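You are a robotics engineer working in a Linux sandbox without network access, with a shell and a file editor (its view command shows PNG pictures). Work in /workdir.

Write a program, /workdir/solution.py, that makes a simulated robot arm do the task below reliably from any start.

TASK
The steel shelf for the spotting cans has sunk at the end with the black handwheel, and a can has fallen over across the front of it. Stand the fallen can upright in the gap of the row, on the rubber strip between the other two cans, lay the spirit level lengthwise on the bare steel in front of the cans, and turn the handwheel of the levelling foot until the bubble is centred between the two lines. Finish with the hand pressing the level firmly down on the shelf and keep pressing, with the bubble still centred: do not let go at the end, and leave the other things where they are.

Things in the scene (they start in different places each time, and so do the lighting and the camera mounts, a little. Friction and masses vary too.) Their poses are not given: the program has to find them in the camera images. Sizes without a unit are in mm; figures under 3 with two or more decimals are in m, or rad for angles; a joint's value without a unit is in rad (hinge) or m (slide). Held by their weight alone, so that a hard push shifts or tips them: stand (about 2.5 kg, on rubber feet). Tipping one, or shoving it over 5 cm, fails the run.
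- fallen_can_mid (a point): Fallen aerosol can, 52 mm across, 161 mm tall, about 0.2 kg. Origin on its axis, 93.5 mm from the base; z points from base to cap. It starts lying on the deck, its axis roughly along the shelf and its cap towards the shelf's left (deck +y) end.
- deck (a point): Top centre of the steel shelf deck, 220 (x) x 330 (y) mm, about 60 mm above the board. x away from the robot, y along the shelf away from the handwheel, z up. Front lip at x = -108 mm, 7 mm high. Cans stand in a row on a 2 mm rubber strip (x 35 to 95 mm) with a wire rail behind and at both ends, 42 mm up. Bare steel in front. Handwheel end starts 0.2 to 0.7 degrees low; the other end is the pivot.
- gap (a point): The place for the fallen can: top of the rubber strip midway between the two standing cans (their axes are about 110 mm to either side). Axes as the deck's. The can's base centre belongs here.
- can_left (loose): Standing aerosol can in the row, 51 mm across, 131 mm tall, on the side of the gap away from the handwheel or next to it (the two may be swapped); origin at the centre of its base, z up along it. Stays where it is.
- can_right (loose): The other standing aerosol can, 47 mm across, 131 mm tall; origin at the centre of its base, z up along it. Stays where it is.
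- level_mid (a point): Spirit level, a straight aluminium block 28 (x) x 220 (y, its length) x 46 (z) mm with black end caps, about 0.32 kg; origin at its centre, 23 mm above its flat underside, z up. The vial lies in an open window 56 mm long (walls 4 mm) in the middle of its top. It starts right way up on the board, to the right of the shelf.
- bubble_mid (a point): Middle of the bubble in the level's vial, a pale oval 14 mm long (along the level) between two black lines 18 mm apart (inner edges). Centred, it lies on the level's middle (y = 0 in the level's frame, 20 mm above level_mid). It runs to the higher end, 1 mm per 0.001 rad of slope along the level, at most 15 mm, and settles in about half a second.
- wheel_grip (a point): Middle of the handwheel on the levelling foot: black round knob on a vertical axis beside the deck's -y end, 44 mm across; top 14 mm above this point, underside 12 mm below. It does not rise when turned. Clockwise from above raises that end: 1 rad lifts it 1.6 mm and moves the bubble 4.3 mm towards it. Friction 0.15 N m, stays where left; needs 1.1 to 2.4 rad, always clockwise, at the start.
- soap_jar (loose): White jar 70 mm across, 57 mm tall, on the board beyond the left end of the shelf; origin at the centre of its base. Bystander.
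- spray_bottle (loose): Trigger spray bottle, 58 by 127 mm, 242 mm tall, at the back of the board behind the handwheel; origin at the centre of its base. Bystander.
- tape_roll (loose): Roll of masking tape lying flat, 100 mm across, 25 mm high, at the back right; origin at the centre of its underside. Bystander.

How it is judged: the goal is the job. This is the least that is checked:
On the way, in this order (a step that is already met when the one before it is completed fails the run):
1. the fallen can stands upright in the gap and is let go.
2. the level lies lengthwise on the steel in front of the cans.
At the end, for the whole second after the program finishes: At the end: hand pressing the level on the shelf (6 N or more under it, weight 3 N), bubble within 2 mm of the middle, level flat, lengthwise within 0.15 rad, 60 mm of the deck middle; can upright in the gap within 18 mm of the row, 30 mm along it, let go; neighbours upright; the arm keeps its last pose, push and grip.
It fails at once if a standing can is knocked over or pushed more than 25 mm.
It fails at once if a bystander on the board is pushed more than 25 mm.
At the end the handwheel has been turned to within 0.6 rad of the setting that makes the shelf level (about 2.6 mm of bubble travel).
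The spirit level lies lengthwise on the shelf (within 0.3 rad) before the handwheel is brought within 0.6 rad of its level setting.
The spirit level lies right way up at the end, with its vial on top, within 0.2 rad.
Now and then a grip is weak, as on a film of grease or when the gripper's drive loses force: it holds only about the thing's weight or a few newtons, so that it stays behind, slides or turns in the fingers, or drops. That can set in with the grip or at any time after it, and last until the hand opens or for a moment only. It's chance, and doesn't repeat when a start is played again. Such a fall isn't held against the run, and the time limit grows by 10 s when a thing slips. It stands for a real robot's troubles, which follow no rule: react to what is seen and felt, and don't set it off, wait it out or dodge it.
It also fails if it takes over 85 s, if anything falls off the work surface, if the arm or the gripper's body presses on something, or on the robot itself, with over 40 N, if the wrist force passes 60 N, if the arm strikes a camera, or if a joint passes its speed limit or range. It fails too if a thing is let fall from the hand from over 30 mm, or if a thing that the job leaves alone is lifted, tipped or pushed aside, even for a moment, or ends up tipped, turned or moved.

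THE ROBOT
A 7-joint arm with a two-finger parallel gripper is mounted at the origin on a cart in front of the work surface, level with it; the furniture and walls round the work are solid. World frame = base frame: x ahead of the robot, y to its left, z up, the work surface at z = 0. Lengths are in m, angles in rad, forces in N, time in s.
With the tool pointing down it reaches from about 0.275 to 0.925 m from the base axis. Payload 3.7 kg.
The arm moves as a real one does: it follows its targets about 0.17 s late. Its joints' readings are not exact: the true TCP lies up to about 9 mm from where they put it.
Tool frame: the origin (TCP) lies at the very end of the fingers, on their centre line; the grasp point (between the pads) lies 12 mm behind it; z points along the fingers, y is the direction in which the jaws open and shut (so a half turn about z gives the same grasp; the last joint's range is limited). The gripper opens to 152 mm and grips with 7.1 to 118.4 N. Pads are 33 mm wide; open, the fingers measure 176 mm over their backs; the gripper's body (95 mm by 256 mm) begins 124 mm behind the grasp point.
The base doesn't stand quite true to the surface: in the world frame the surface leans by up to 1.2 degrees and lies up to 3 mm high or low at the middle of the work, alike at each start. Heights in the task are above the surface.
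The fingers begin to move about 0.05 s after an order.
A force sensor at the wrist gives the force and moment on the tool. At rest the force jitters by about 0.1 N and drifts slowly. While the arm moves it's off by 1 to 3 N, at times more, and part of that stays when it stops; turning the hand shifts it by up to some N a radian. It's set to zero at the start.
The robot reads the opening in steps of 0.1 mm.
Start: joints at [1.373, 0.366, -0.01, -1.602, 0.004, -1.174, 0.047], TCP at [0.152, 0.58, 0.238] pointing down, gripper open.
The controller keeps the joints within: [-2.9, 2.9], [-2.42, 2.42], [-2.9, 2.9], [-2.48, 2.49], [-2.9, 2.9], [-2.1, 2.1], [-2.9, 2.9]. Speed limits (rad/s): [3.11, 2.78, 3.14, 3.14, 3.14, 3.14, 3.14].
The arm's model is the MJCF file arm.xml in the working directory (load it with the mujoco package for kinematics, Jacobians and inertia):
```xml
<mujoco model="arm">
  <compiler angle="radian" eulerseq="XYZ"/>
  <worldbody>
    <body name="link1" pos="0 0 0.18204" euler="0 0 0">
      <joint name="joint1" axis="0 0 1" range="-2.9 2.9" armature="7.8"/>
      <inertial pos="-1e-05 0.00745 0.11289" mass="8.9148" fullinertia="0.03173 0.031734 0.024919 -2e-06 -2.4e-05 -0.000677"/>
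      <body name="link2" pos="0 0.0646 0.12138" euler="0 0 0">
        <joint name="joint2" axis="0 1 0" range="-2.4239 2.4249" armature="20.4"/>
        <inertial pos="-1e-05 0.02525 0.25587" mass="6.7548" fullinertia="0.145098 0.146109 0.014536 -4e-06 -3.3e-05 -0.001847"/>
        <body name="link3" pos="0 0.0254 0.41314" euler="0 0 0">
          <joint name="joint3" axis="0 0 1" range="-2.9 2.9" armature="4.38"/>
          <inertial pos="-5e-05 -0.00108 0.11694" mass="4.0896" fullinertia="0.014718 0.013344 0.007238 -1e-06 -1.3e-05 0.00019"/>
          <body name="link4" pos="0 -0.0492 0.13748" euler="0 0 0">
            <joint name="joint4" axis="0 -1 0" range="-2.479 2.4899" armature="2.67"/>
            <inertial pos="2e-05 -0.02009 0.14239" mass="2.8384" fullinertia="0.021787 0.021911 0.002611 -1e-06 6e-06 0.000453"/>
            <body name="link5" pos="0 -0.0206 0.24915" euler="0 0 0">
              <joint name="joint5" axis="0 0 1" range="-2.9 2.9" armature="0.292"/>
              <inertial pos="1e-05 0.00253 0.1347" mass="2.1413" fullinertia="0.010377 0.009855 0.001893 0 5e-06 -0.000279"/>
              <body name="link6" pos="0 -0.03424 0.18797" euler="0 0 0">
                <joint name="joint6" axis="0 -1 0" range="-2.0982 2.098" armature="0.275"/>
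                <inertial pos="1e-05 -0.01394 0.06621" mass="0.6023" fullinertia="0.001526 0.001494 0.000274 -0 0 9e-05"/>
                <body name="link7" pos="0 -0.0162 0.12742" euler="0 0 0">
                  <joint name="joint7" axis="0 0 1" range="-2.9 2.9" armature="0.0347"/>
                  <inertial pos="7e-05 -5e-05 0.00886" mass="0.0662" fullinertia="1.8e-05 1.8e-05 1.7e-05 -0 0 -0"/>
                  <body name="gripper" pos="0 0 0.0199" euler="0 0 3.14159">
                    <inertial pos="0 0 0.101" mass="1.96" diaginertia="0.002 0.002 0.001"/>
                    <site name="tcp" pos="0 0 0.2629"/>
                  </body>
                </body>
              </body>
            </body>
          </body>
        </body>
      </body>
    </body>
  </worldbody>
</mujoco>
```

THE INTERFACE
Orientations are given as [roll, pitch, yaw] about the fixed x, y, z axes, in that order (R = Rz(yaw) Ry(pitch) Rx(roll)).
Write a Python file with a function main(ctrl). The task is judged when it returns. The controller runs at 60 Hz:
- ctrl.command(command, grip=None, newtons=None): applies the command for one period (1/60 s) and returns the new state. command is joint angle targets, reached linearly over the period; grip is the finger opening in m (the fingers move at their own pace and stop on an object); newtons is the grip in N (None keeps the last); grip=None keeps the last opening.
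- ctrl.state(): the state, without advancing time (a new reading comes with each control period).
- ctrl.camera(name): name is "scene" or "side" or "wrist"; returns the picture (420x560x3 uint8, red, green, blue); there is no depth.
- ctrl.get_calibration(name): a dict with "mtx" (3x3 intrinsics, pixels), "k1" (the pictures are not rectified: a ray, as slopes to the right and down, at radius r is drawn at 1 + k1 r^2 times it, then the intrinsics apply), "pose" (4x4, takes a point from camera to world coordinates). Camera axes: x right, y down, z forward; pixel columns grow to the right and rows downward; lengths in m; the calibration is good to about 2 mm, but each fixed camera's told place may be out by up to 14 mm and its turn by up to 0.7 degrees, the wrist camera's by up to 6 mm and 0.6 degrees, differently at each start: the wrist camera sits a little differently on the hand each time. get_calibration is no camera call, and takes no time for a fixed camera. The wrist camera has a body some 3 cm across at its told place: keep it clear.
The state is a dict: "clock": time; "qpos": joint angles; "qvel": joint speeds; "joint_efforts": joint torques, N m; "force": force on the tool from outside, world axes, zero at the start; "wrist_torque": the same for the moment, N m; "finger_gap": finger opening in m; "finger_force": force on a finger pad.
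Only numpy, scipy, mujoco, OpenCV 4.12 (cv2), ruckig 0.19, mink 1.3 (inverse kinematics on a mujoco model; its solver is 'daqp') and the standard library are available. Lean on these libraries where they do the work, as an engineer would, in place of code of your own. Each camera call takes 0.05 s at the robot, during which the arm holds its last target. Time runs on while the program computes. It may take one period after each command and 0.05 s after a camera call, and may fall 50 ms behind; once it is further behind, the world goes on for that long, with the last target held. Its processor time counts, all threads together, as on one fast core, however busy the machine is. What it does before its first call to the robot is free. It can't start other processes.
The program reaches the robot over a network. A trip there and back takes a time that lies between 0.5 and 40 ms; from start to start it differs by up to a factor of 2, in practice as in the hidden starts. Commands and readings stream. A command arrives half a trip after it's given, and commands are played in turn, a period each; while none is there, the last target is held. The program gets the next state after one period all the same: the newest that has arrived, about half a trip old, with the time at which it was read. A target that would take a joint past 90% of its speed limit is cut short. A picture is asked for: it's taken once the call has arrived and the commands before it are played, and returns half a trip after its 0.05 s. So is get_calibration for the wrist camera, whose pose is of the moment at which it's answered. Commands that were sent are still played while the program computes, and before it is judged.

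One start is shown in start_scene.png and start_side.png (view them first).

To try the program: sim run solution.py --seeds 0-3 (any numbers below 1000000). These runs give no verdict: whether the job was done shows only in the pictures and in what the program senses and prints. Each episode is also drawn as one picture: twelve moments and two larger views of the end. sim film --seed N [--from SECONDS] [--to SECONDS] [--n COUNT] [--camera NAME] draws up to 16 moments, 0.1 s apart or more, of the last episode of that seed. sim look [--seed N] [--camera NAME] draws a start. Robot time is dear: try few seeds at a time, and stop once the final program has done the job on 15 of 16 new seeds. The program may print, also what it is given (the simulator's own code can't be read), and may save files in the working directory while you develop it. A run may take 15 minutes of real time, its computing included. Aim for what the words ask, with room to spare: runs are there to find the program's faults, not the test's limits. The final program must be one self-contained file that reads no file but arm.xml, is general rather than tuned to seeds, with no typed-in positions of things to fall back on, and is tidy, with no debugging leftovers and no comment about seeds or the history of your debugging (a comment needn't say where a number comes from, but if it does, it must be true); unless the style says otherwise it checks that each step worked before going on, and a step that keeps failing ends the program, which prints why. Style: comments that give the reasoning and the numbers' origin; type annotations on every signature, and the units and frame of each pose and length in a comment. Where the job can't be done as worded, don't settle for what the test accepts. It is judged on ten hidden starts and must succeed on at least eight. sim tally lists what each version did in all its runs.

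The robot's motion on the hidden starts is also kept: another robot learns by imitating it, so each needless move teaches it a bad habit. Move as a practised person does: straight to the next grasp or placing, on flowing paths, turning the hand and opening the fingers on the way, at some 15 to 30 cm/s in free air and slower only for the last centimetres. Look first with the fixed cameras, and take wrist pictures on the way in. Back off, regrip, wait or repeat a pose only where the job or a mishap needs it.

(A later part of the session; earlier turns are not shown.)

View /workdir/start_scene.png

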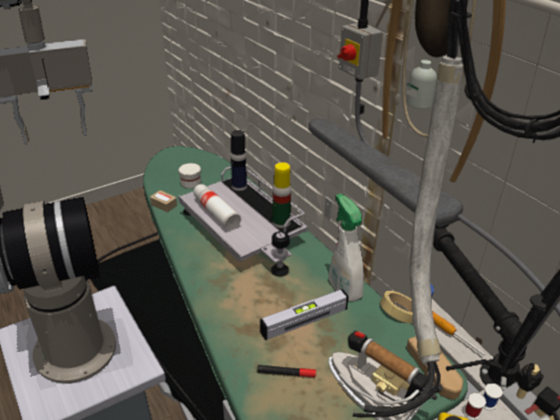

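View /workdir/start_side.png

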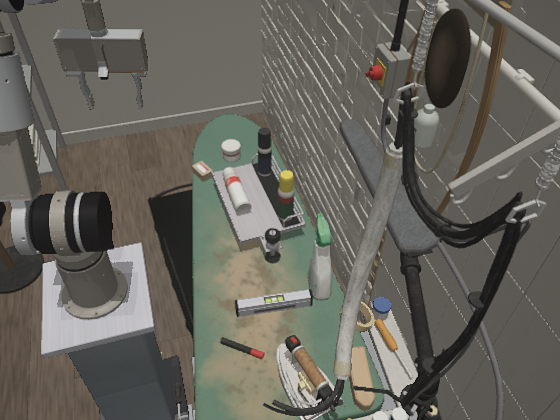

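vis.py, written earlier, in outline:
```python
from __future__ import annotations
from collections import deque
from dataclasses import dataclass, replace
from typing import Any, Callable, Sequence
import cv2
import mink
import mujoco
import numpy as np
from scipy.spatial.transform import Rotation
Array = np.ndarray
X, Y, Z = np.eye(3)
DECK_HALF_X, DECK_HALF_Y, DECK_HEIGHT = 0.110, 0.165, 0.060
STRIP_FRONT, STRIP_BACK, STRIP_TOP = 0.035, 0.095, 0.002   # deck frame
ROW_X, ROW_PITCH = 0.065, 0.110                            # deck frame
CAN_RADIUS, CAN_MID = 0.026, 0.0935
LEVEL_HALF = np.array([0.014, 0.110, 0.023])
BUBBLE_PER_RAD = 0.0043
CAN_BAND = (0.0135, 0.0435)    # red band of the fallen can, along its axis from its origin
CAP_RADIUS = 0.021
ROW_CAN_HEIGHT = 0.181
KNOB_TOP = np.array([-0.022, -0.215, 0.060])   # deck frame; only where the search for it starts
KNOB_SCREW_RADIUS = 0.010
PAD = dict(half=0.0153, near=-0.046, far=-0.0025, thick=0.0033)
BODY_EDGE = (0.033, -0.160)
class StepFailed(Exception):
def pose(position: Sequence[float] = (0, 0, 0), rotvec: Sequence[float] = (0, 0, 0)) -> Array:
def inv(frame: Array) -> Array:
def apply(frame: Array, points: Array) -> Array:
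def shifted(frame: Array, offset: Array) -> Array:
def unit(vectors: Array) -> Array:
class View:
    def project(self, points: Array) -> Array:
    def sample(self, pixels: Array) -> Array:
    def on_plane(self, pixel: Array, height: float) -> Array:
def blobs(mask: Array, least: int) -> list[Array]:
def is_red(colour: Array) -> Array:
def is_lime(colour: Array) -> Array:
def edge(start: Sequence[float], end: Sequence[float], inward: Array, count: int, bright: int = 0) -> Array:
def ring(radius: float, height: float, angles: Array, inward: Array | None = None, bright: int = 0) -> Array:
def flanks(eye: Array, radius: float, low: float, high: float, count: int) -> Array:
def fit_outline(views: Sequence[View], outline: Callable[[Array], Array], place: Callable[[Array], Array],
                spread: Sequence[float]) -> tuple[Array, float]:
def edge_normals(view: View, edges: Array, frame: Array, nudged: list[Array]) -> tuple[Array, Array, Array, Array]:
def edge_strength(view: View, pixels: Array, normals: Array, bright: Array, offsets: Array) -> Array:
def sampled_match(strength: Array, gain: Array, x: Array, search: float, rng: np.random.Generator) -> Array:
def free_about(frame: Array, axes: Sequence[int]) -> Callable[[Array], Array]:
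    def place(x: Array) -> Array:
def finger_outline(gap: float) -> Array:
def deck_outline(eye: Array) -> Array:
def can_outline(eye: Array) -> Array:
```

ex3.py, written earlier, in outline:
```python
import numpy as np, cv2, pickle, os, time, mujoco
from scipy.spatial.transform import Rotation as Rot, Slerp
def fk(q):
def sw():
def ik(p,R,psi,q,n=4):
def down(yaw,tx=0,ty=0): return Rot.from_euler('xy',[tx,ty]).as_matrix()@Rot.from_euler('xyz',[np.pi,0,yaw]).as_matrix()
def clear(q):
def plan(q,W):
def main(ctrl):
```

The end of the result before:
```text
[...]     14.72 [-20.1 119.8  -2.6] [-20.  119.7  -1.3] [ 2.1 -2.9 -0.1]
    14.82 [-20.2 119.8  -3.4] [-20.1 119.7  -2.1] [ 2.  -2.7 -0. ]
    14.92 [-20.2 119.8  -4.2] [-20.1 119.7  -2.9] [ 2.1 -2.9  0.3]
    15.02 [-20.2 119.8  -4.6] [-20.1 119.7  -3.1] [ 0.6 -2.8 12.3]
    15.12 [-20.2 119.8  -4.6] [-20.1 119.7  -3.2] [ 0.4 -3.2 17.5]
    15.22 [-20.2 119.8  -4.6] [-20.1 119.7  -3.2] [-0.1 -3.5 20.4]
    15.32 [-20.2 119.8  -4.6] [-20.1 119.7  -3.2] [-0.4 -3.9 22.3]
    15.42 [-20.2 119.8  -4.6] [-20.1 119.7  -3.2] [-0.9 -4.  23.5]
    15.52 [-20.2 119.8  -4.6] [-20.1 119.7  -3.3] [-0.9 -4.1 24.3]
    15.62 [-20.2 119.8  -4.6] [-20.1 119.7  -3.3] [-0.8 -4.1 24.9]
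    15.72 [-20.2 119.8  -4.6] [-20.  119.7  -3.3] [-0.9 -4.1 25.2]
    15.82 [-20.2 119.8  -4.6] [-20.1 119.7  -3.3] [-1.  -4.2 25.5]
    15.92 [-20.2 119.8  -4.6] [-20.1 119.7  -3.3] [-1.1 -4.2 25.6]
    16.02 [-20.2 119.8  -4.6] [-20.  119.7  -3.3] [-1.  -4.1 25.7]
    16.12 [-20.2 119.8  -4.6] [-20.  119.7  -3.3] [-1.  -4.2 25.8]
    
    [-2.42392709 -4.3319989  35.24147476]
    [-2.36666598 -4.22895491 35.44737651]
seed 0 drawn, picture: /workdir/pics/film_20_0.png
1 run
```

```bash
cd /workdir; sim film --seed 0 --from 4 --to 9.4 --n 4 --camera scene
```

View /workdir/pics/film_20_0.png

```text
picture: /workdir/pics/part_0_0.png
```

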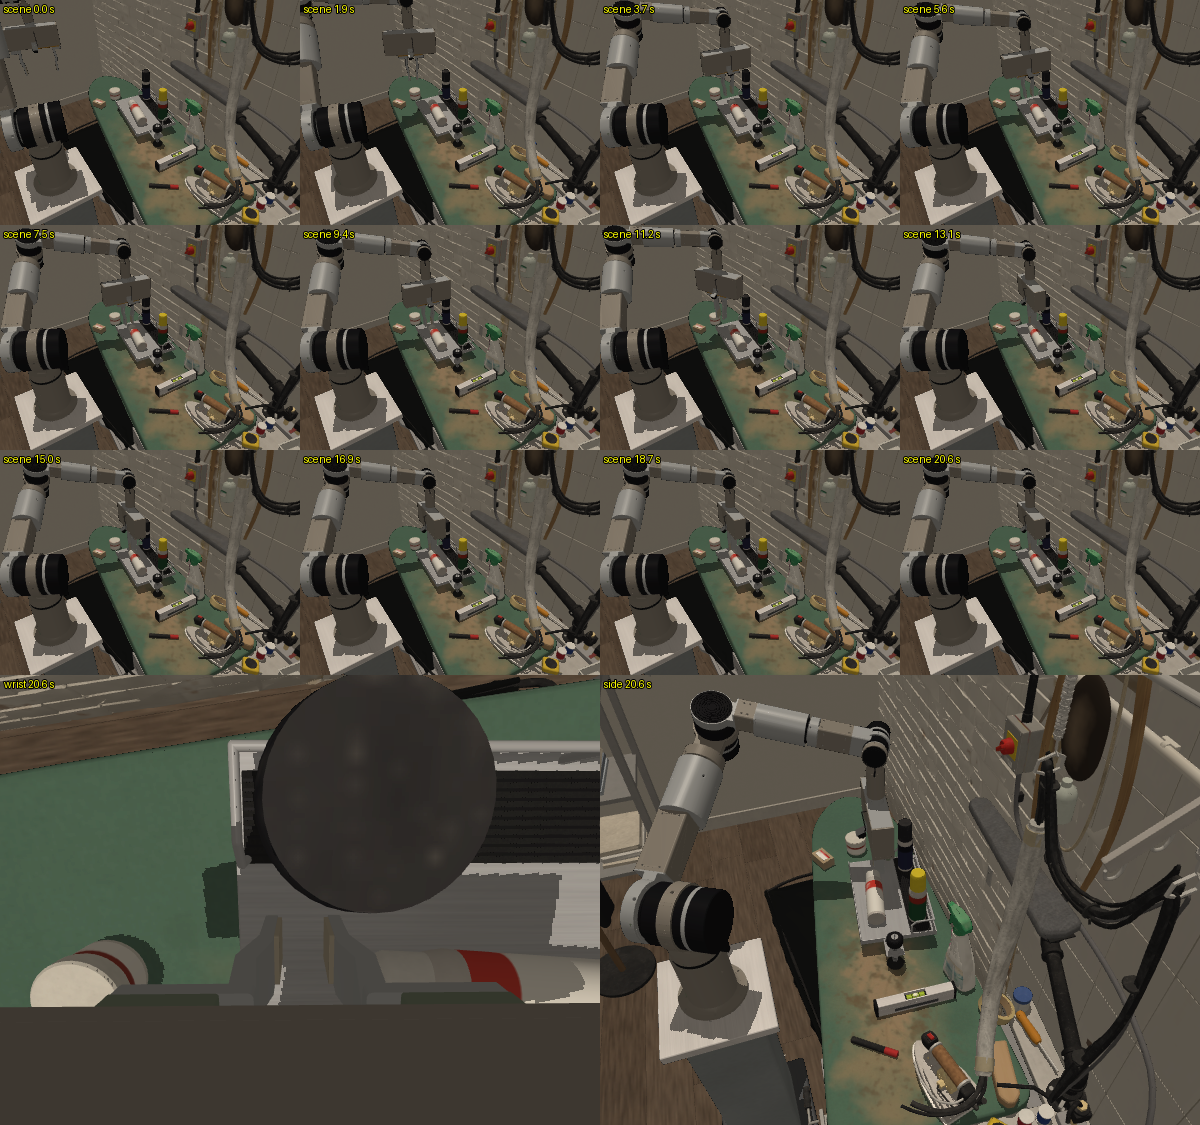

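```bash
cd /workdir; cat > p4.py <<'E'


# ---------------------------------------------------------------- room for the hand
class Clearance:
    """Distances between the hand and the shelf with its standing cans, in the deck frame."""
    # Boxes as (x0, x1, y0, y1, z0, z1), m.  The hand's are in the tool frame, measured in pictures
    # of it: body, guide rails, bracket, camera.  The fingers' y counts from the pad's face.
    HAND = [(-0.033, 0.033, -0.128, 0.128, -0.27, -0.158), (-0.028, 0.028, -0.126, 0.126, -0.158, -0.149),
            (-0.065, -0.033, -0.015, 0.015, -0.19, -0.140), (0.055, 0.096, -0.021, 0.021, -0.263, -0.221)]
    FINGER = [(-0.0165, 0.0165, 0, 0.012, -0.046, 0), (-0.0165, 0.0165, 0, 0.022, -0.136, -0.046),
              (-0.028, 0.028, 0, 0.045, -0.149, -0.136)]
    # Board, deck, lip, back rail and end rails.  The hand may come closer to these than to the cans.
    LOW = [(-1, 1, -1, 1, -0.2, -DECK_HEIGHT), (-0.11, 0.11, -0.165, 0.165, -DECK_HEIGHT, 0),
           (-0.11, -0.106, -0.165, 0.165, 0, 0.007), (0.097, 0.11, -0.165, 0.165, 0, 0.047),
           (0.03, 0.11, 0.155, 0.165, 0, 0.047), (0.03, 0.11, -0.165, -0.155, 0, 0.047)]
    LOW_ALLOWANCE = 0.005

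    def __init__(self, row: Sequence[Array]) -> None:
        """`row`: base centres of the standing cans (deck frame, m)."""
        def box(bounds: Sequence[float]) -> str:
            low, high = np.reshape(bounds, (3, 2)).T
            return '<geom type="box" pos="%f %f %f" size="%f %f %f"/>' % (*(low + high) / 2, *(high - low) / 2)

        def post(at: Array, radius: float, top: float) -> str:
            return f'<geom type="cylinder" size="{radius}" fromto="{at[0]} {at[1]} 0 {at[0]} {at[1]} {top}"/>'

        fixed = [box(b) for b in self.LOW] + [post(KNOB_TOP, 0.022, KNOB_TOP[2])]
        for can in row:
            fixed += [post(can, 0.0255, 0.133), post(can, 0.021, STRIP_TOP + ROW_CAN_HEIGHT)]
        parts = "".join(f'<body mocap="true">{"".join(map(box, part))}</body>'
                        for part in (self.HAND, self.FINGER, self.FINGER))
        self.model = mujoco.MjModel.from_xml_string(f'<mujoco><worldbody>{"".join(fixed)}{parts}</worldbody></mujoco>')
        self.data = mujoco.MjData(self.model)
        self.pairs = [(a, b) for a in range(len(fixed)) for b in range(len(fixed), self.model.ngeom)]

    def __call__(self, tool: Array, opening: float) -> float:
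        """Least distance (m, at most 0.03) for a tool pose in the deck frame and an opening (m)."""
        finger = pose(opening / 2 * Y)
        for i, part in enumerate((tool, tool @ finger, tool @ pose(rotvec=np.pi * Z) @ finger)):
            self.data.mocap_pos[i] = part[:3, 3]
            mujoco.mju_mat2Quat(self.data.mocap_quat[i], part[:3, :3].ravel())
        mujoco.mj_kinematics(self.model, self.data)
        return min(mujoco.mj_geomDistance(self.model, self.data, a, b, 0.03, None)
                   + self.LOW_ALLOWANCE * (a < len(self.LOW)) for a, b in self.pairs)


# ---------------------------------------------------------------- the job
ROOM = 0.010            # m kept between the hand and the standing cans
CAN_OPENING = 0.070     # m
LEVEL_OPENING = 0.060
KNOB_OPENING = 0.070
LEVEL_ROLL = 0.23
PRESS = 11.0            # N
ATTEMPTS = 4


class Slipped(Exception):
    """The thing in the hand is lost, or no longer held well enough to set it down."""


def backed(tool: Array, distance: float) -> Array:
    """The tool pose drawn back along the fingers by `distance` (m)."""
    return tool @ pose(-distance * Z)


def angle_between(a: Array, b: Array) -> float:
    return float(np.arccos(np.clip(a @ b, -1, 1)))


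def yaw_of(frame: Array) -> float:
    """Direction (rad) of a pose's x axis about z."""
    return float(np.arctan2(frame[1, 0], frame[0, 0]))


def can_grasp(along: float, lean: float, roll: float) -> Array:
    """Tool pose in the can's frame: camera on the cap's side, tips 9 mm past the axis.

    The fingers cross the axis `along` (m) from the origin, heading `roll` (rad) round from the can's
    x axis, and the hand leans by `lean` (rad) towards the cap.
    """
    square = np.eye(4)
    square[:3, :3] = np.column_stack([Z, -Y, X])
    return pose(along * Z, roll * Z) @ pose(rotvec=lean * Y) @ square @ pose(0.009 * Z)


def read_bubble(view: View, level: Array) -> float:
    """Place of the bubble along the level's y axis (m from its middle)."""
    ys = np.arange(-0.0235, 0.02351, 0.00025)
    grid = np.stack(np.broadcast_arrays(np.linspace(-0.002, 0.002, 5)[:, None], ys, 0.020), -1)
    colour = view.sample(view.project(apply(level, grid))).mean(0)
    # The liquid has little blue and the bubble much; the ratio to green does not care about shadows.
    pale = colour[:, 2] / (colour[:, 1] + 1)
    low, high = np.percentile(pale, (25, 88))
    if high - low < 0.2 or is_lime(colour).mean() < 0.3:
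        raise StepFailed("the bubble cannot be seen")
    pale = np.clip(2 * (pale - low) / (high - low) - 0.5, 0, 1)
    middle = ys[np.argmax(np.convolve(pale, np.ones(56), "same"))]   # 56 samples are the bubble's 14 mm
    for _ in range(3):
        near = pale * (np.abs(ys - middle) < 0.009)
        middle = near @ ys / near.sum()
    return float(middle)


class Job:
    def __init__(self, ctrl: Any) -> None:
        self.ctrl = ctrl
        self.arm = Arm(ctrl)

        # The fingers are the one thing whose place is known exactly, so they calibrate the wrist camera.
        view = self.picture("wrist")
        self.mount = correct_mount(replace(view, pose=inv(self.arm.tool()) @ view.pose), self.arm.grip)

        # The fixed cameras are up to 3 cm out at the shelf.  Each is placed relative to the shelf
        # instead, so that they gain from the wrist camera's later, better measurement of it.
        views = {name: self.picture(name) for name in ("side", "scene")}
        rough = search_deck(views["side"])
        decks = {name: fit_deck(view, rough, (0.015, 0.02, 0.003, 0.005, 0.005, 0.05)) for name, view in views.items()}
        self.fixed_in_deck = {name: inv(decks[name]) @ view.pose for name, view in views.items()}
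        self.deck = shifted(decks["side"], (decks["scene"] - decks["side"])[:3, 3] / 2)
        fixed = [replace(view, pose=self.deck @ self.fixed_in_deck[name]) for name, view in views.items()]

        self.row = [fit_row_can(fixed, self.deck, side) for side in (1, -1)]
        self.clearance = Clearance(self.row)
        # Deck frame, m.
        self.gap = np.array([ROW_X, (self.row[0][1] + self.row[1][1]) / 2, STRIP_TOP])
        can, can_support = search_can(fixed, self.deck, np.arange(-0.45, 0.46, 0.15), [0.0])
        level, level_support = search_level(fixed, self.deck, -DECK_HEIGHT)
        if min(can_support, level_support) < 0.45:
            raise StepFailed("the fallen can or the level is not found")
        # Poses in the deck frame.
        self.can, self.level = inv(self.deck) @ can, inv(self.deck) @ level

    # ------------------------------------------------------------ seeing and feeling
    def report(self, text: str) -> None:
        print(f"{self.arm.state['clock']:5.1f} s  {text}")

    def picture(self, name: str) -> View:
        """A picture with the camera's pose as told."""
        image = self.ctrl.camera(name).astype(np.float32)
        told = self.ctrl.get_calibration(name)
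        return View(image, np.array(told["mtx"]), float(told["k1"]), np.array(told["pose"]))

    def look(self) -> View:
        """A wrist picture; the arm should be all but still."""
        before = self.arm.tool()
        view = self.picture("wrist")
        self.arm.state = self.ctrl.state()
        tool = self.arm.tool()
        tool[:3, 3] = (tool + before)[:3, 3] / 2
        return replace(view, pose=tool @ self.mount)

    def fixed_views(self) -> list[View]:
        return [replace(self.picture(name), pose=self.deck @ at) for name, at in self.fixed_in_deck.items()]

    def room(self, tool: Array, opening: float) -> float:
        return self.clearance(inv(self.deck) @ tool, opening)

    def close_on(self, width: float, newtons: float) -> None:
        """Close the fingers on a thing `width` (m) wide; raise Slipped if it isn't gripped."""
        arm = self.arm
        arm.grip, arm.newtons = width - 0.015, newtons
        gaps = deque([np.inf], maxlen=5)
        for _ in range(70):
            arm.step()
            gaps.append(arm.state["finger_gap"])
            if np.ptp(gaps) < 0.0003 and arm.state["finger_force"] > 0.6 * newtons:
                break
        DBG("closed", arm.state["finger_gap"], arm.state["finger_force"], arm.force())
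        if abs(arm.state["finger_gap"] - width) > 0.005 or arm.state["finger_force"] < 0.5 * newtons:
            raise Slipped("the grip did not take")

    def carry_watch(self, width: float) -> Callable[[], None]:
        """A check for each period of a carry: the fingers shut when the thing leaves them."""
        def watch() -> None:
            if self.arm.state["finger_gap"] < width - 0.007:
                raise Slipped("it left the fingers")
        return watch

    def release(self, opening: float, seconds: float) -> None:
        """Open to `opening` (m) over `seconds`, so that the thing settles gently."""
        arm = self.arm
        arm.watch = None
        for grip in np.linspace(arm.state["finger_gap"], opening, round(seconds / PERIOD)):
            arm.grip = float(grip)
            arm.step()
        arm.wait(0.12)

    def touch_down(self, tool: Array, above: float = 0.007) -> float | None:
        """Lower the hand to `tool` until it meets resistance; returns the height (m) of the contact
        above `tool`, or None.  The arm is stiff (some 15 N/mm) and late, hence the slow last part."""
        arm = self.arm
        arm.move(shifted(tool, above * Z), NEAR_SPEED)
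        free = deque([arm.force()[2]], maxlen=20)
        for _ in range(round((above + 0.010) / TOUCH_SPEED / PERIOD) + 20):
            arm.step(shifted(arm.goal, -TOUCH_SPEED * PERIOD * Z))
            height = arm.tool()[2, 3] - tool[2, 3]
            if np.mean([f[2] for f in arm.forces][-2:]) - np.median(free) > 3.0:
                arm.rest_at(shifted(arm.goal, (arm.tool()[2, 3] - arm.goal[2, 3]) * Z))
                self.unloaded = float(np.median(free))
                DBG("touch", height)
                return height
            free.append(arm.state["force"][2])
        return None

    # ------------------------------------------------------------ the can
    def can_place(self, held: Array) -> tuple[Array, float]:
        """Tool pose that stands the can in the gap, and its room (m); `held` is the can in the tool frame.

        The hand is nearly level then, and straight from the front the wrist would be too close to
        the shoulder, so it comes from the left by the least angle that the elbow allows.
        """
        tool = inv(held)
        tool = pose(rotvec=-np.arctan2(tool[1, 2], tool[0, 2]) * Z) @ tool
        for heading in np.arange(0.1, 0.9, 0.03):
            place = self.deck @ pose(self.gap + CAN_MID * Z, -heading * Z) @ tool
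            if wrist_reach(backed(place, CAN_RUN_IN)) > LEAST_REACH:
                break
        return place, self.room(place, CAN_OPENING - 0.004)

    def plan_can(self, can: Array) -> Array:
        """The grasp (tool pose in the can's frame) nearest the can's middle with room at both ends of the carry."""
        options = [(along, lean, roll) for along in np.arange(0.005, -0.04, -0.0075)
                   for lean in (0.26, 0.17, 0.09, 0.0) for roll in (0, -0.08, 0.08, -0.16, 0.16)]
        options.sort(key=lambda o: abs(o[0] - 0.005) / 0.01 + (0.26 - o[1]) / 0.09 + abs(o[2]) / 0.07)
        best = (-np.inf, np.eye(4))
        for option in options:
            grasp = can_grasp(*option)
            room = self.room(can @ grasp, CAN_OPENING)
            if room > best[0]:
                room = min(room, self.can_place(inv(grasp))[1])
            if room > best[0]:
                best = (room, grasp)
                chosen = option
            if room >= ROOM:
                break
        DBG("plan", chosen, best[0])
        if best[0] < 0.003:
            raise StepFailed("there is no room for the hand at the can")
        return best[1]

    def stand_can(self) -> None:
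        arm = self.arm
        can = self.deck @ self.can
        arm.move(backed(can @ self.plan_can(can), 0.17), grip=0.13, swivel=SWIVEL)
        arm.arrive(0.003)
        view = self.look()
        self.deck = fit_deck(view, self.deck, (0.012, 0.012, 0.004, 0.012, 0.012, 0.02))
        can, support = fit_outline([view], can_outline, free_about(self.deck @ self.can, (1, 2, 3)), (0.004, 0.005, 0.04))
        DBG("deck", self.deck[:3, 3], Rotation.from_matrix(self.deck[:3, :3]).as_rotvec(), "can", (inv(self.deck) @ can)[:3, 3], self.can[:3, 3], support)
        grasp = self.plan_can(can)
        arm.move(backed(can @ grasp, 0.05), grip=CAN_OPENING)
        arm.move(can @ grasp, 0.14)
        arm.arrive()
        self.close_on(2 * CAN_RADIUS, 50)
        held = inv(grasp)
        place, _ = self.can_place(held)
        arm.watch = self.carry_watch(2 * CAN_RADIUS)
        self.turn_can_up(held, place)
        arm.wait(0.3)
        view = self.look()
        seen, support = fit_outline([replace(view, pose=self.mount)], can_outline, in_jaws(held), (0.004, 0.004, 0.05))
        DBG("held", (inv(held) @ seen)[:3, 3], angle_between(held[:3, 2], seen[:3, 2]), support)
        self.touch_down(place)
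        self.release(CAN_OPENING - 0.004, 0.2)
        arm.move(backed(arm.goal, 0.055), 0.15)

    def turn_can_up(self, held: Array, place: Array) -> None:
        """Swing the can upright with its base just clear of the deck, and bring it over the gap."""
        arm = self.arm
        start, end = arm.goal @ held, backed(place, CAN_RUN_IN) @ held
        turn = Rotation.from_matrix(end[:3, :3] @ start[:3, :3].T).as_rotvec()
        arm.move(shifted(arm.goal, 0.025 * Z), 0.12)
        for share in np.linspace(0, 1, 7)[1:]:
            can = pose(rotvec=share * turn) @ pose(-start[:3, 3]) @ start
            can[:3, 3] = start[:3, 3] + share ** 2 * (end - start)[:3, 3]
            rise = can[2, 2]
            can[2, 3] = self.deck[2, 3] + 0.020 + CAN_MID * abs(rise) + CAN_RADIUS * np.sqrt(1 - min(rise ** 2, 1))
            arm.move(can @ inv(held), swivel=SWIVEL + share * (SWIVEL_AT_GAP - SWIVEL))
        arm.move(shifted(place, 0.016 * Z), 0.15)

    # ------------------------------------------------------------ the level
    def lay_level(self) -> None:
        arm = self.arm
        level = self.deck @ self.level
        if level[0, 1] < 0:
            level = level @ pose(rotvec=np.pi * Z)
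        grasp = pose(-0.001 * Z, 0.17 * X) @ hand_down(np.pi / 2)
        hover = backed(level @ grasp, 0.13)
        via = self.deck @ pose((-0.08, -0.12, 0.125)) @ hand_down(0) @ pose(rotvec=0.5 * Y)
        arm.move(via, swivel=SWIVEL)
        arm.move(hover, grip=0.09)
        arm.arrive(0.003)
        view = self.look()
        seen, support = fit_outline([view], level_outline, free_about(level, (0, 1, 2, 5)), (0.008, 0.008, 0.004, 0.03))
        DBG("level", seen[:3, 3], level[:3, 3], support)
        level = seen
        arm.move(backed(level @ grasp, 0.04), grip=LEVEL_OPENING)
        arm.move(level @ grasp, 0.14)
        arm.arrive()
        self.close_on(2 * LEVEL_HALF[0], 60)
        held = inv(grasp)
        arm.watch = self.carry_watch(2 * LEVEL_HALF[0])
        laid = self.deck @ pose((LEVEL_X, LEVEL_Y, LEVEL_HALF[2]))
        front_edge = pose((-LEVEL_HALF[0], 0, -LEVEL_HALF[2]))
        tilted = laid @ front_edge @ pose(rotvec=-LEVEL_ROLL * Y) @ inv(front_edge)
        arm.move(shifted(arm.goal, 0.03 * Z), 0.15)
        high = self.deck[2, 3] + KNOB_TOP[2] + 0.015 + LEVEL_HALF[2]
        up = shifted(level, (high - level[2, 3]) * Z - 0.04 * X)
        arm.move(up @ grasp)
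        arm.move(self.deck @ pose((-0.075, -0.15, high - self.deck[2, 3])) @ grasp)
        arm.move(shifted(tilted, 0.055 * Z - 0.015 * Y) @ grasp)
        arm.move(shifted(tilted, 0.02 * Z) @ grasp, 0.15)
        arm.wait(0.3)
        view = self.look()
        seen, support = fit_outline([replace(view, pose=self.mount)], level_outline, in_jaws(held), (0.004, 0.004, 0.05))
        DBG("held", (inv(held) @ seen)[:3, 3], angle_between(held[:3, 2], seen[:3, 2]), support)
        self.touch_down(tilted @ grasp)
        self.release(LEVEL_OPENING, 0.45)
        arm.move(backed(arm.goal, 0.05), 0.15)
        self.level = inv(self.deck) @ laid

    def see_level(self, view: View) -> tuple[Array, float]:
        """The level's pose on the deck and its bubble's place (m, towards deck +y)."""
        level, support = fit_outline([view], level_outline, free_about(self.deck @ self.level, (0, 1, 2, 5)), (0.003, 0.004, 0.0015, 0.02))
        self.level = inv(self.deck) @ level
        bubble = read_bubble(view, level)
        DBG("on deck", self.level[:3, 3], yaw_of(self.level), support, "bubble", bubble)
        return level, bubble

    # ------------------------------------------------------------ the handwheel
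    def turn_wheel(self) -> None:
        arm = self.arm
        knob = self.deck @ pose(KNOB_TOP)
        arm.move(knob @ hand_down(KNOB_YAW) @ pose((0.04, 0, -0.055)), grip=KNOB_OPENING + 0.01)
        arm.arrive()
        view = self.look()
        _, bubble = self.see_level(view)
        knob, support = fit_outline([view], knob_outline, free_about(knob, (0, 1)), (0.003, 0.003))
        DBG("knob", (inv(self.deck) @ knob)[:3, 3], support)
        grip = knob @ hand_down(KNOB_YAW) @ pose(0.015 * Z)
        arm.move(backed(grip, 0.03), 0.2, grip=KNOB_OPENING)
        arm.move(grip, 0.12)
        arm.arrive(0.001)
        free = arm.force()
        self.close_on(0.044, 25)
        turn = bubble / BUBBLE_PER_RAD
        count = round(abs(turn) / 1.1 / PERIOD)
        for i in range(count + 30):
            push = (arm.force() - free) * [1, 1, 0]
            give = unit(push) * max(np.linalg.norm(push) - 3.0, 0) * 0.0003 * PERIOD
            arm.step(shifted(arm.goal @ pose(rotvec=Z * turn / count * (i < count)), give))
            if i % 15 == 0: DBG("   turning", arm.force() - free, arm.state["wrist_torque"], arm.state["finger_gap"], (arm.goal - grip)[:3, 3])
        self.release(KNOB_OPENING, 0.15)
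        arm.move(backed(arm.goal, 0.035), 0.15)

    def press_level(self) -> None:
        arm = self.arm
        on_top = pose(LEVEL_HALF[2] * Z) @ hand_down(0)
        arm.move(backed(self.deck @ self.level @ on_top, 0.025))
        arm.arrive(0.003)
        level, bubble = self.see_level(self.look())
        self.touch_down(level @ on_top)
        for i in range(90):
            short = PRESS - (arm.force()[2] - self.unloaded)
            arm.rest_at(shifted(arm.goal, -0.00015 * short * PERIOD * Z))
            arm.step()
            if i % 10 == 0: DBG("   press", short)
        self.see_level(self.look())


TOUCH_SPEED = 0.012
CAN_RUN_IN = 0.04
LEAST_REACH = 0.375
SWIVEL_AT_GAP = 1.2
LEVEL_X, LEVEL_Y = -0.045, -0.005
KNOB_YAW = 1.2


def wrist_reach(tool: Array) -> float:
    """Distance (m) from the shoulder to the wrist; both lengths are from arm.xml."""
    return float(np.linalg.norm(backed(tool, 0.410)[:3, 3] - 0.303 * Z))


def in_jaws(held: Array) -> Callable[[Array], Array]:
    """Parameters for what the pads let a held thing do (tool frame): slide along them and turn."""
    return lambda x: pose((x[0], 0, x[1]), x[2] * Y) @ held


def main(ctrl: Any) -> None:
    try:
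        job = Job(ctrl)
        job.stand_can()
        job.lay_level()
        job.turn_wheel()
        job.press_level()
    except (StepFailed, Slipped) as error:
        print("Stopped:", error)
E
cat > dbg.py <<'E'


import pickle, os, time
np.set_printoptions(precision=4, suppress=True, linewidth=170)
_J = []; _P = []; _L = []
def DBG(*a): print(f"{_J[0].state()['clock']:5.1f}  .", *[round(float(x), 4) if isinstance(x, float) else x for x in a])
_main = main
class _C:
    def __init__(s, c): s.c = c
    def __getattr__(s, n): return getattr(s.c, n)
    def camera(s, n):
        im = s.c.camera(n); _P.append((n, im, s.c.state())); return im
    def command(s, q, **k):
        st = s.c.command(q, **k); _L.append((np.array(q), k, st)); return st
def main(ctrl):
    _J.append(ctrl)
    try: _main(_C(ctrl))
    finally:
        os.makedirs('logs', exist_ok=True); f = f'logs/{time.time():.2f}.pkl'; pickle.dump((_P, _L), open(f, 'wb')); print(f)
E
cat > mock.py <<'E'
# kinematic dry run of the motions over the range of layouts
import os;os.system('cat p1.py p2.py p3.py p4.py > vis.py')
import vis as S, numpy as np, sys
from vis import *
np.set_printoptions(precision=2,suppress=True,linewidth=170)
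S.DBG=lambda *a: PL.append(a) if a[0]=='plan' else None
class C:
    def __init__(s): s.q=np.array([1.373,.366,-.01,-1.602,.004,-1.174,.047]);s.g=.152;s.t=0;s.log=[]
    def state(s): return dict(clock=s.t,qpos=s.q,force=np.zeros(3),wrist_torque=np.zeros(3),finger_gap=s.g,finger_force=50)
    def command(s,q,grip,newtons): s.q=np.array(q);s.g=grip;s.t+=1/60;s.log.append((s.q,grip));return s.state()
S.fit_outline=lambda v,o,p,s:(p(np.zeros(len(s))),1.)
S.read_bubble=lambda v,l:.0103
S.looks_like_can=lambda v,c:True
Job.look=lambda s:View(None,None,0,np.eye(4))
Job.close_on=lambda s,w,n:setattr(s.arm,'grip',w)
def td(s,t,above=0): s.arm.move(t);s.arm.wait(.3);s.unloaded=-11;return 0
Job.touch_down=td
rng=np.random.default_rng(0)
if len(sys.argv)>1: S.SWIVEL_AT_GAP=float(sys.argv[1])
for k in range(14):
    PL=[];u=lambda a,b: rng.choice([a,b,rng.uniform(a,b)])
    j=Job.__new__(Job);c=C();j.ctrl=c;j.arm=Arm(c);j.mount=np.eye(4);j.deck=pose([u(.52,.57),u(.12,.21),.064],u(-.16,.16)*Z)
    j.row=[np.array([u(.059,.068),u(.103,.115),.002]),np.array([.06,-.107,.002])];j.clearance=Clearance(j.row);j.gap=np.array([.065,(j.row[0][1]+j.row[1][1])/2,.002])
    j.can=lying(np.eye(4),[u(-.076,-.05),u(-.03,.04),.026],u(-.1,.1));j.level=inv(j.deck)@pose([u(.45,.535),u(-.24,-.18),.023],(u(-.3,.3)-1.57)*Z)
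    print(k,j.deck[:2,3],round(yaw_of(j.deck),2),j.can[:2,3]*1e3)
    for f in (j.stand_can,j.lay_level,j.turn_wheel,j.press_level):
        n=len(c.log);f();Q=np.array([a for a,b in c.log[n:]]);room=[];ch=[]
        for q,g in c.log[n::2]:
            j.arm.state=dict(j.arm.state,qpos=q);room.append(j.room(j.arm.tool(),g));d=j.arm.sensed.data
            P=np.vstack([np.linspace(d.xpos[i],d.xpos[i+1],10) for i in (2,3,4,5)]);ch.append(np.sqrt(((P[:,:2]-[.076,.195])**2).sum(1)+np.maximum(.79-P[:,2],0)**2).min())
        j.arm.state=c.state()
        print('   ',f.__name__[:8],'T %.1f room %.1f@%.1f chain %.2f'%(c.t,min(room)*1e3,np.argmin(room)/30,min(ch[40*(n==0):])),'v',abs(np.diff(Q,axis=0)).max(0)*60,'lim',(MODEL.jnt_range[:,1]-abs(Q).max(0))[3:],np.array(PL[-1][1]) if n==0 else '')
E
python mock.py 1.2 | head -45; python mock.py .7 | grep stand;python mock.py 1.7 | grep stand
```

```text
0 [0.57 0.12] -0.16 [-61.87 -30.  ]
    stand_ca T 7.1 room 5.0@3.4 chain 0.10 v [0.49 0.91 0.92 0.66 1.8  0.89 1.64] lim [0.2  0.03 0.59 1.15] [0.01 0.26 0.  ]
    lay_leve T 14.3 room 5.0@2.7 chain 0.03 v [2.2  2.2  2.17 1.48 2.2  2.2  2.08] lim [0.15 0.03 0.56 0.39] 
    turn_whe T 19.3 room -0.0@3.7 chain 0.30 v [0.57 0.13 0.24 0.53 0.54 0.27 1.1 ] lim [0.55 1.47 0.62 0.5 ] 
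    press_le T 22.4 room 12.8@0.4 chain 0.32 v [0.46 0.11 0.19 0.14 0.14 0.22 0.84] lim [0.8  1.76 0.67 2.4 ] 
1 [0.55 0.21] 0.16 [-60.  40.]
    stand_ca T 6.9 room 5.0@3.1 chain 0.10 v [1.05 1.75 1.1  0.93 1.8  2.2  2.2 ] lim [0.04 0.03 0.57 0.46] [-0.01  0.    0.  ]
    lay_leve T 14.2 room 5.0@0.0 chain 0.21 v [1.29 2.2  0.97 1.24 2.2  2.2  1.67] lim [0.04 0.03 0.53 0.25] 
    turn_whe T 19.2 room -0.0@3.9 chain 0.30 v [0.52 0.13 0.23 0.61 0.5  0.26 1.1 ] lim [0.58 1.47 0.6  0.3 ] 
    press_le T 22.3 room 12.8@0.4 chain 0.32 v [0.47 0.11 0.18 0.14 0.14 0.22 0.92] lim [0.83 1.76 0.66 2.23] 
2 [0.56 0.21] -0.0 [-50.  40.]
    stand_ca T 6.8 room 5.0@3.4 chain 0.10 v [0.93 1.79 1.04 0.92 2.05 2.2  2.2 ] lim [0.04 0.03 0.56 0.6 ] [-0.02  0.    0.  ]
    lay_leve T 14.4 room 5.0@3.1 chain 0.14 v [1.09 2.2  1.04 1.32 2.2  2.2  1.43] lim [0.07 0.03 0.54 0.4 ] 
    turn_whe T 19.4 room -0.0@3.7 chain 0.30 v [0.57 0.13 0.24 0.53 0.53 0.27 1.1 ] lim [0.58 1.47 0.62 0.52] 
    press_le T 22.5 room 12.8@0.4 chain 0.32 v [0.45 0.11 0.18 0.14 0.13 0.22 0.85] lim [0.83 1.76 0.67 2.42] 
3 [0.56 0.14] -0.14 [-55.3 -30. ]
    stand_ca T 7.0 room 5.0@3.2 chain 0.11 v [0.47 0.85 0.94 0.66 1.77 0.93 1.62] lim [0.19 0.03 0.61 1.09] [0.01 0.26 0.  ]
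    lay_leve T 14.5 room 5.0@3.0 chain 0.06 v [2.2  2.2  2.2  0.58 2.2  2.2  2.2 ] lim [0.09 0.03 0.03 0.03] 
    stand_ca T 7.1 room 5.0@3.4 chain 0.10 v [0.49 1.41 0.92 0.66 2.2  1.15 2.2 ] lim [0.18 0.03 0.59 1.15] [0.01 0.26 0.  ]
    stand_ca T 7.1 room 5.0@3.4 chain 0.10 v [0.49 0.58 0.92 0.65 1.08 1.57 1.84] lim [0.2  0.61 0.59 1.15] [0.01 0.26 0.  ]
    stand_ca T 6.9 room 5.0@3.1 chain 0.10 v [1.05 1.73 1.1  1.03 1.58 2.2  2.2 ] lim [0.04 0.03 0.57 0.52] [-0.01  0.    0.  ]
    stand_ca T 6.8 room 5.0@3.4 chain 0.10 v [0.94 1.7  1.04 0.99 1.76 2.2  2.2 ] lim [0.04 0.03 0.56 0.69] [-0.02  0.    0.  ]
    stand_ca T 7.0 room 5.0@3.2 chain 0.11 v [0.48 0.58 0.94 0.65 1.08 1.67 2.02] lim [0.2  0.63 0.61 1.09] [0.01 0.26 0.  ]
    stand_ca T 7.1 room 5.0@3.1 chain 0.12 v [0.55 0.52 1.06 0.69 1.05 1.86 2.03] lim [0.1  0.52 0.75 0.68] [-0.    0.26  0.  ]
    stand_ca T 7.3 room 5.0@3.5 chain 0.10 v [0.6  0.57 0.92 0.61 1.12 1.61 1.67] lim [0.15 0.41 0.67 0.89] [-0.    0.26  0.  ]
    stand_ca T 6.7 room 5.0@3.0 chain 0.14 v [0.46 1.02 1.06 0.66 1.23 2.01 2.2 ] lim [0.21 0.77 0.58 1.21] [0.01 0.26 0.  ]
    stand_ca T 6.8 room 5.0@3.2 chain 0.12 v [0.5  0.71 0.97 0.78 1.4  1.5  1.06] lim [0.16 0.16 0.56 1.22] [0.01 0.17 0.  ]
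    stand_ca T 6.9 room 5.0@3.0 chain 0.13 v [0.56 0.58 1.03 0.62 1.04 1.78 2.09] lim [0.16 0.59 0.66 0.95] [0.01 0.26 0.  ]
    stand_ca T 7.4 room 5.0@3.4 chain 0.09 v [0.67 0.52 0.95 0.64 1.06 1.7  1.81] lim [0.12 0.37 0.76 0.57] [0.01 0.26 0.  ]
    stand_ca T 7.1 room 5.0@3.3 chain 0.11 v [0.49 0.71 1.02 0.63 1.01 1.93 2.2 ] lim [0.14 0.68 0.66 1.  ] [0.01 0.26 0.  ]
    stand_ca T 7.1 room 5.0@3.3 chain 0.10 v [0.51 1.22 1.36 0.69 2.2  2.2  2.2 ] lim [0.16 0.56 0.64 1.07] [0.01 0.26 0.  ]
    stand_ca T 7.0 room 5.0@3.1 chain 0.10 v [1.02 1.67 1.02 0.85 1.66 2.2  2.2 ] lim [0.04 0.03 0.56 0.53] [-0.01  0.    0.  ]
    stand_ca T 7.4 room 5.0@3.8 chain 0.04 v [1.88 2.2  1.19 1.08 2.07 2.2  2.2 ] lim [0.04 0.03 0.51 0.14] [-0.01  0.    0.  ]
Traceback (most recent call last):
  File "/workdir/mock.py", line 27, in <module>
    n=len(c.log);f();Q=np.array([a for a,b in c.log[n:]]);room=[];ch=[]
                 ~^^
  File "/workdir/vis.py", line 865, in turn_wheel
    arm.arrive()
    ~~~~~~~~~~^^
  File "/workdir/vis.py", line 525, in arrive
    raise StepFailed("the arm does not reach its goal")
vis.StepFailed: the arm does not reach its goal
Traceback (most recent call last):
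  File "/workdir/mock.py", line 27, in <module>
    n=len(c.log);f();Q=np.array([a for a,b in c.log[n:]]);room=[];ch=[]
                 ~^^
  File "/workdir/vis.py", line 865, in turn_wheel
    arm.arrive()
    ~~~~~~~~~~^^
  File "/workdir/vis.py", line 525, in arrive
    raise StepFailed("the arm does not reach its goal")
vis.StepFailed: the arm does not reach its goal
```

```bash
cd /workdir; wc -l p?.py; cat > k1.py <<'E'
from vis import *
import ex3
np.set_printoptions(precision=2,suppress=True,linewidth=170)
q0=np.array([1.15,0.98,-1.66,-1.66,0.97,-1.6,-2.1])
for dk,yaw,lean in [((.55,.21),.16,0),((.57,.12),-.16,.26),((.52,.12),.16,.17)]:
  deck=pose([*dk,.064],yaw*Z)
  for hd in (.45,.7,.9):
    tool=can_grasp(0,lean,0);T=deck@pose([.065,0,.095],-hd*Z)@tool
    print(dk,yaw,lean,hd,round(wrist_reach(T),3),round(Clearance([[.062,.108],[.062,-.11]])(inv(deck)@T,.066),4))
    q=np.array([1.7,1.5,-1.6,-2.1,0,-.5,-1.5])
    for ps in (2.1,1.8,1.5,1.2,.9,.6,.3):
        for n in range(30): q=q+.3*(ex3.ik(T[:3,3],T[:3,:3],ps,q,1)-q).clip(-.5,.5)
        print('    ',ps,q,round(ex3.clear(q),2),ex3.d.xpos[4])
c=Clearance([[.062,.108],[.062,-.11]]);T=lying(np.eye(4),[-.06,0,.026],0)@can_grasp(0,.26,0)
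print([round(c(backed(T,b),.07),4) for b in np.arange(0,.03,.001)],mujoco.__version__)
E
python k1.py
```

```text
  294 p1.py
  107 p2.py
  129 p3.py
  397 p4.py
  927 total
(0.55, 0.21) 0.16 0 0.45 0.431 0.0154
     2.1 [ 1.72  2.29 -1.65 -2.02  1.82 -0.37  0.38] 0.55 [-0.16  0.43 -0.02]
     1.8 [ 1.76  2.05 -1.42 -2.01  1.76 -0.08  0.31] 0.55 [-0.18  0.49  0.09]
     1.5 [ 1.74  1.82 -1.21 -2.01  1.63  0.21  0.32] 0.54 [-0.16  0.52  0.21]
     1.2 [ 1.67  1.59 -1.01 -2.02  1.56  0.5   0.26] 0.52 [-0.12  0.54  0.33]
     0.9 [ 1.55  1.39 -0.79 -2.04  1.48  0.79  0.21] 0.47 [-0.05  0.54  0.44]
     0.6 [ 1.38  1.21 -0.54 -2.07  1.4   1.08  0.16] 0.4 [0.05 0.51 0.52]
     0.3 [ 1.16  1.07 -0.25 -2.12  1.31  1.37  0.09] 0.33 [0.15 0.46 0.58]
(0.55, 0.21) 0.16 0 0.7 0.525 0.0002
     2.1 [ 1.67  2.26 -1.69 -1.82  1.07 -0.56  1.1 ] 0.54 [-0.14  0.45 -0.01]
     1.8 [ 1.73  2.04 -1.39 -1.87  0.44 -0.36  1.63] 0.55 [-0.16  0.49  0.1 ]
     1.5 [ 1.73  1.8  -1.18 -1.97 -0.52 -0.32  2.5 ] 0.54 [-0.16  0.53  0.22]
     1.2 [ 1.67  1.58 -1.01 -2.02 -1.07 -0.51  2.94] 0.52 [-0.12  0.54  0.34]
     0.9 [ 1.55  1.37 -0.8  -2.05 -1.31 -0.77  3.09] 0.47 [-0.05  0.53  0.45]
     0.6 [ 1.39  1.2  -0.56 -2.08 -1.45 -1.05  3.15] 0.4 [0.04 0.5  0.53]
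     0.3 [ 1.18  1.07 -0.27 -2.12 -1.57 -1.33  3.17] 0.33 [0.14 0.46 0.58]
(0.55, 0.21) 0.16 0 0.9 0.602 -0.0157
     2.1 [ 1.57  2.22 -1.76 -1.65  0.84 -0.81  1.29] 0.54 [-0.1   0.47  0.01]
     1.8 [ 1.64  2.01 -1.46 -1.68  0.39 -0.67  1.65] 0.54 [-0.12  0.51  0.11]
     1.5 [ 1.65  1.8  -1.22 -1.74 -0.14 -0.63  2.09] 0.54 [-0.12  0.54  0.23]
     1.2 [ 1.61  1.58 -1.   -1.79 -0.6  -0.73  2.47] 0.51 [-0.08  0.55  0.34]
     0.9 [ 1.51  1.39 -0.78 -1.84 -0.93 -0.91  2.72] 0.46 [-0.02  0.54  0.44]
     0.6 [ 1.36  1.22 -0.53 -1.88 -1.16 -1.14  2.87] 0.4 [0.06 0.51 0.52]
     0.3 [ 1.15  1.09 -0.24 -1.92 -1.33 -1.39  2.96] 0.34 [0.16 0.46 0.57]
(0.57, 0.12) -0.16 0.26 0.45 0.46 0.0154
     2.1 [ 1.43  2.13 -1.83 -1.96  1.65 -0.71  0.36] 0.54 [-0.03  0.5   0.05]
     1.8 [ 1.52  1.9  -1.56 -1.95  1.41 -0.42  0.49] 0.54 [-0.06  0.54  0.17]
     1.5 [ 1.55  1.68 -1.28 -2.01  0.62 -0.12  1.21] 0.53 [-0.07  0.55  0.29]
     1.2 [ 1.59  1.44 -0.95 -2.26  0.32  0.11  1.51] 0.48 [-0.07  0.54  0.42]
     0.9 [ 1.71  1.12 -0.69 -2.26  0.32  0.11  1.51] 0.4 [-0.12  0.47  0.57]
     0.6 [ 3.88  0.61 -1.37 -2.26  0.32  0.11  1.51] 0.41 [-0.15 -0.25  0.78]
     0.3 [ 7.78  2.67 -2.1  -2.56  0.92  0.11  0.91] 0.54 [-0.09  0.3  -0.17]
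(0.57, 0.12) -0.16 0.26 0.7 0.557 0.0002
     2.1 [ 1.36  2.1  -1.86 -1.74  1.21 -0.87  0.84] 0.54 [0.   0.51 0.06]
     1.8 [ 1.46  1.9  -1.57 -1.75  0.84 -0.65  1.11] 0.54 [-0.03  0.54  0.17]
     1.5 [ 1.49  1.68 -1.31 -1.81  0.29 -0.5   1.57] 0.52 [-0.03  0.56  0.29]
     1.2 [ 1.47  1.45 -1.08 -1.89 -0.38 -0.49  2.16] 0.48 [-0.01  0.55  0.41]
     0.9 [ 1.38  1.23 -0.87 -1.94 -0.87 -0.64  2.56] 0.41 [0.04 0.51 0.52]
     0.6 [ 1.23  1.04 -0.61 -1.98 -1.15 -0.87  2.75] 0.31 [0.11 0.45 0.61]
     0.3 [ 1.01  0.9  -0.29 -2.03 -1.33 -1.13  2.86] 0.25 [0.19 0.38 0.66]
(0.57, 0.12) -0.16 0.26 0.9 0.632 -0.0157
     2.1 [ 1.27  2.08 -1.91 -1.57  1.02 -1.07  1.07] 0.54 [0.05 0.51 0.08]
     1.8 [ 1.36  1.88 -1.6  -1.58  0.67 -0.9   1.31] 0.54 [0.02 0.55 0.18]
     1.5 [ 1.4   1.68 -1.33 -1.61  0.26 -0.79  1.64] 0.52 [0.02 0.56 0.29]
     1.2 [ 1.38  1.47 -1.09 -1.67 -0.19 -0.79  2.  ] 0.48 [0.04 0.55 0.4 ]
     0.9 [ 1.3   1.26 -0.84 -1.72 -0.58 -0.88  2.32] 0.42 [0.08 0.51 0.51]
     0.6 [ 1.16  1.08 -0.57 -1.78 -0.88 -1.05  2.55] 0.33 [0.14 0.45 0.58]
     0.3 [ 0.96  0.95 -0.25 -1.83 -1.11 -1.26  2.7 ] 0.27 [0.22 0.38 0.64]
(0.52, 0.12) 0.16 0.17 0.45 0.327 0.0154
     2.1 [ 1.59  2.21 -1.73 -2.28  2.37 -0.72 -0.32] 0.54 [-0.1   0.47  0.01]
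     1.8 [ 1.64  1.97 -1.54 -2.3   2.6  -0.53 -0.69] 0.54 [-0.12  0.52  0.14]
     1.5 [ 1.62  1.72 -1.38 -2.35  3.07 -0.47 -1.31] 0.53 [-0.11  0.55  0.27]
     1.2 [ 1.56  1.49 -1.18 -2.41  3.57 -0.59 -1.89] 0.49 [-0.07  0.55  0.39]
     0.9 [ 1.45  1.28 -0.95 -2.46  3.87 -0.79 -2.28] 0.43 [0.   0.52 0.5 ]
     0.6 [ 1.28  1.1  -0.7  -2.5   4.02 -1.03 -2.52] 0.34 [0.09 0.47 0.58]
     0.3 [ 1.04  0.96 -0.39 -2.54  4.09 -1.29 -2.69] 0.27 [0.18 0.4  0.64]
(0.52, 0.12) 0.16 0.17 0.7 0.421 0.0002
     2.1 [ 1.62  2.19 -1.74 -2.05  1.62 -0.62  0.44] 0.54 [-0.12  0.47  0.02]
     1.8 [ 1.69  1.97 -1.47 -2.04  1.35 -0.33  0.62] 0.55 [-0.15  0.51  0.14]
     1.5 [ 1.71  1.73 -1.18 -2.25 -0.16  0.04  2.11] 0.54 [-0.15  0.53  0.26]
     1.2 [ 1.75  1.49 -1.   -2.33 -0.16 -0.06  2.11] 0.51 [-0.16  0.53  0.39]
     0.9 [ 1.77  1.21 -0.83 -2.33 -0.16 -0.06  2.11] 0.44 [-0.15  0.48  0.53]
     0.6 [ 1.84  0.83 -0.69 -2.33 -0.16 -0.06  2.11] 0.29 [-0.15  0.36  0.7 ]
     0.3 [ 1.14  0.92 -0.33 -2.35 -1.73 -1.15  3.29] 0.26 [0.14 0.41 0.65]
(0.52, 0.12) 0.16 0.17 0.9 0.499 -0.0157
     2.1 [ 1.56  2.17 -1.77 -1.88  1.22 -0.76  0.85] 0.54 [-0.09  0.48  0.03]
     1.8 [ 1.64  1.95 -1.48 -1.9   0.82 -0.52  1.18] 0.54 [-0.12  0.52  0.14]
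     1.5 [ 1.66  1.72 -1.23 -1.97  0.12 -0.37  1.81] 0.54 [-0.12  0.54  0.26]
     1.2 [ 1.62  1.49 -1.04 -2.06 -0.66 -0.42  2.51] 0.5 [-0.09  0.54  0.39]
     0.9 [ 1.52  1.27 -0.85 -2.1  -1.07 -0.64  2.84] 0.43 [-0.03  0.52  0.5 ]
     0.6 [ 1.36  1.08 -0.6  -2.13 -1.28 -0.9   2.98] 0.34 [0.05 0.47 0.59]
     0.3 [ 1.13  0.93 -0.29 -2.18 -1.42 -1.18  3.05] 0.27 [0.15 0.41 0.64]
[0.005, 0.005, 0.005, 0.0107, 0.0107, 0.0107, 0.0107, 0.0107, 0.005, 0.0107, 0.0107, 0.005, 0.005, 0.0107, 0.0107, 0.0107, 0.0107, 0.0107, 0.0107, 0.0107, 0.0107, 0.0107, 0.0107, 0.0107, 0.0107, 0.0107, 0.0108, 0.0109, 0.0111, 0.0114] 3.10.0
```

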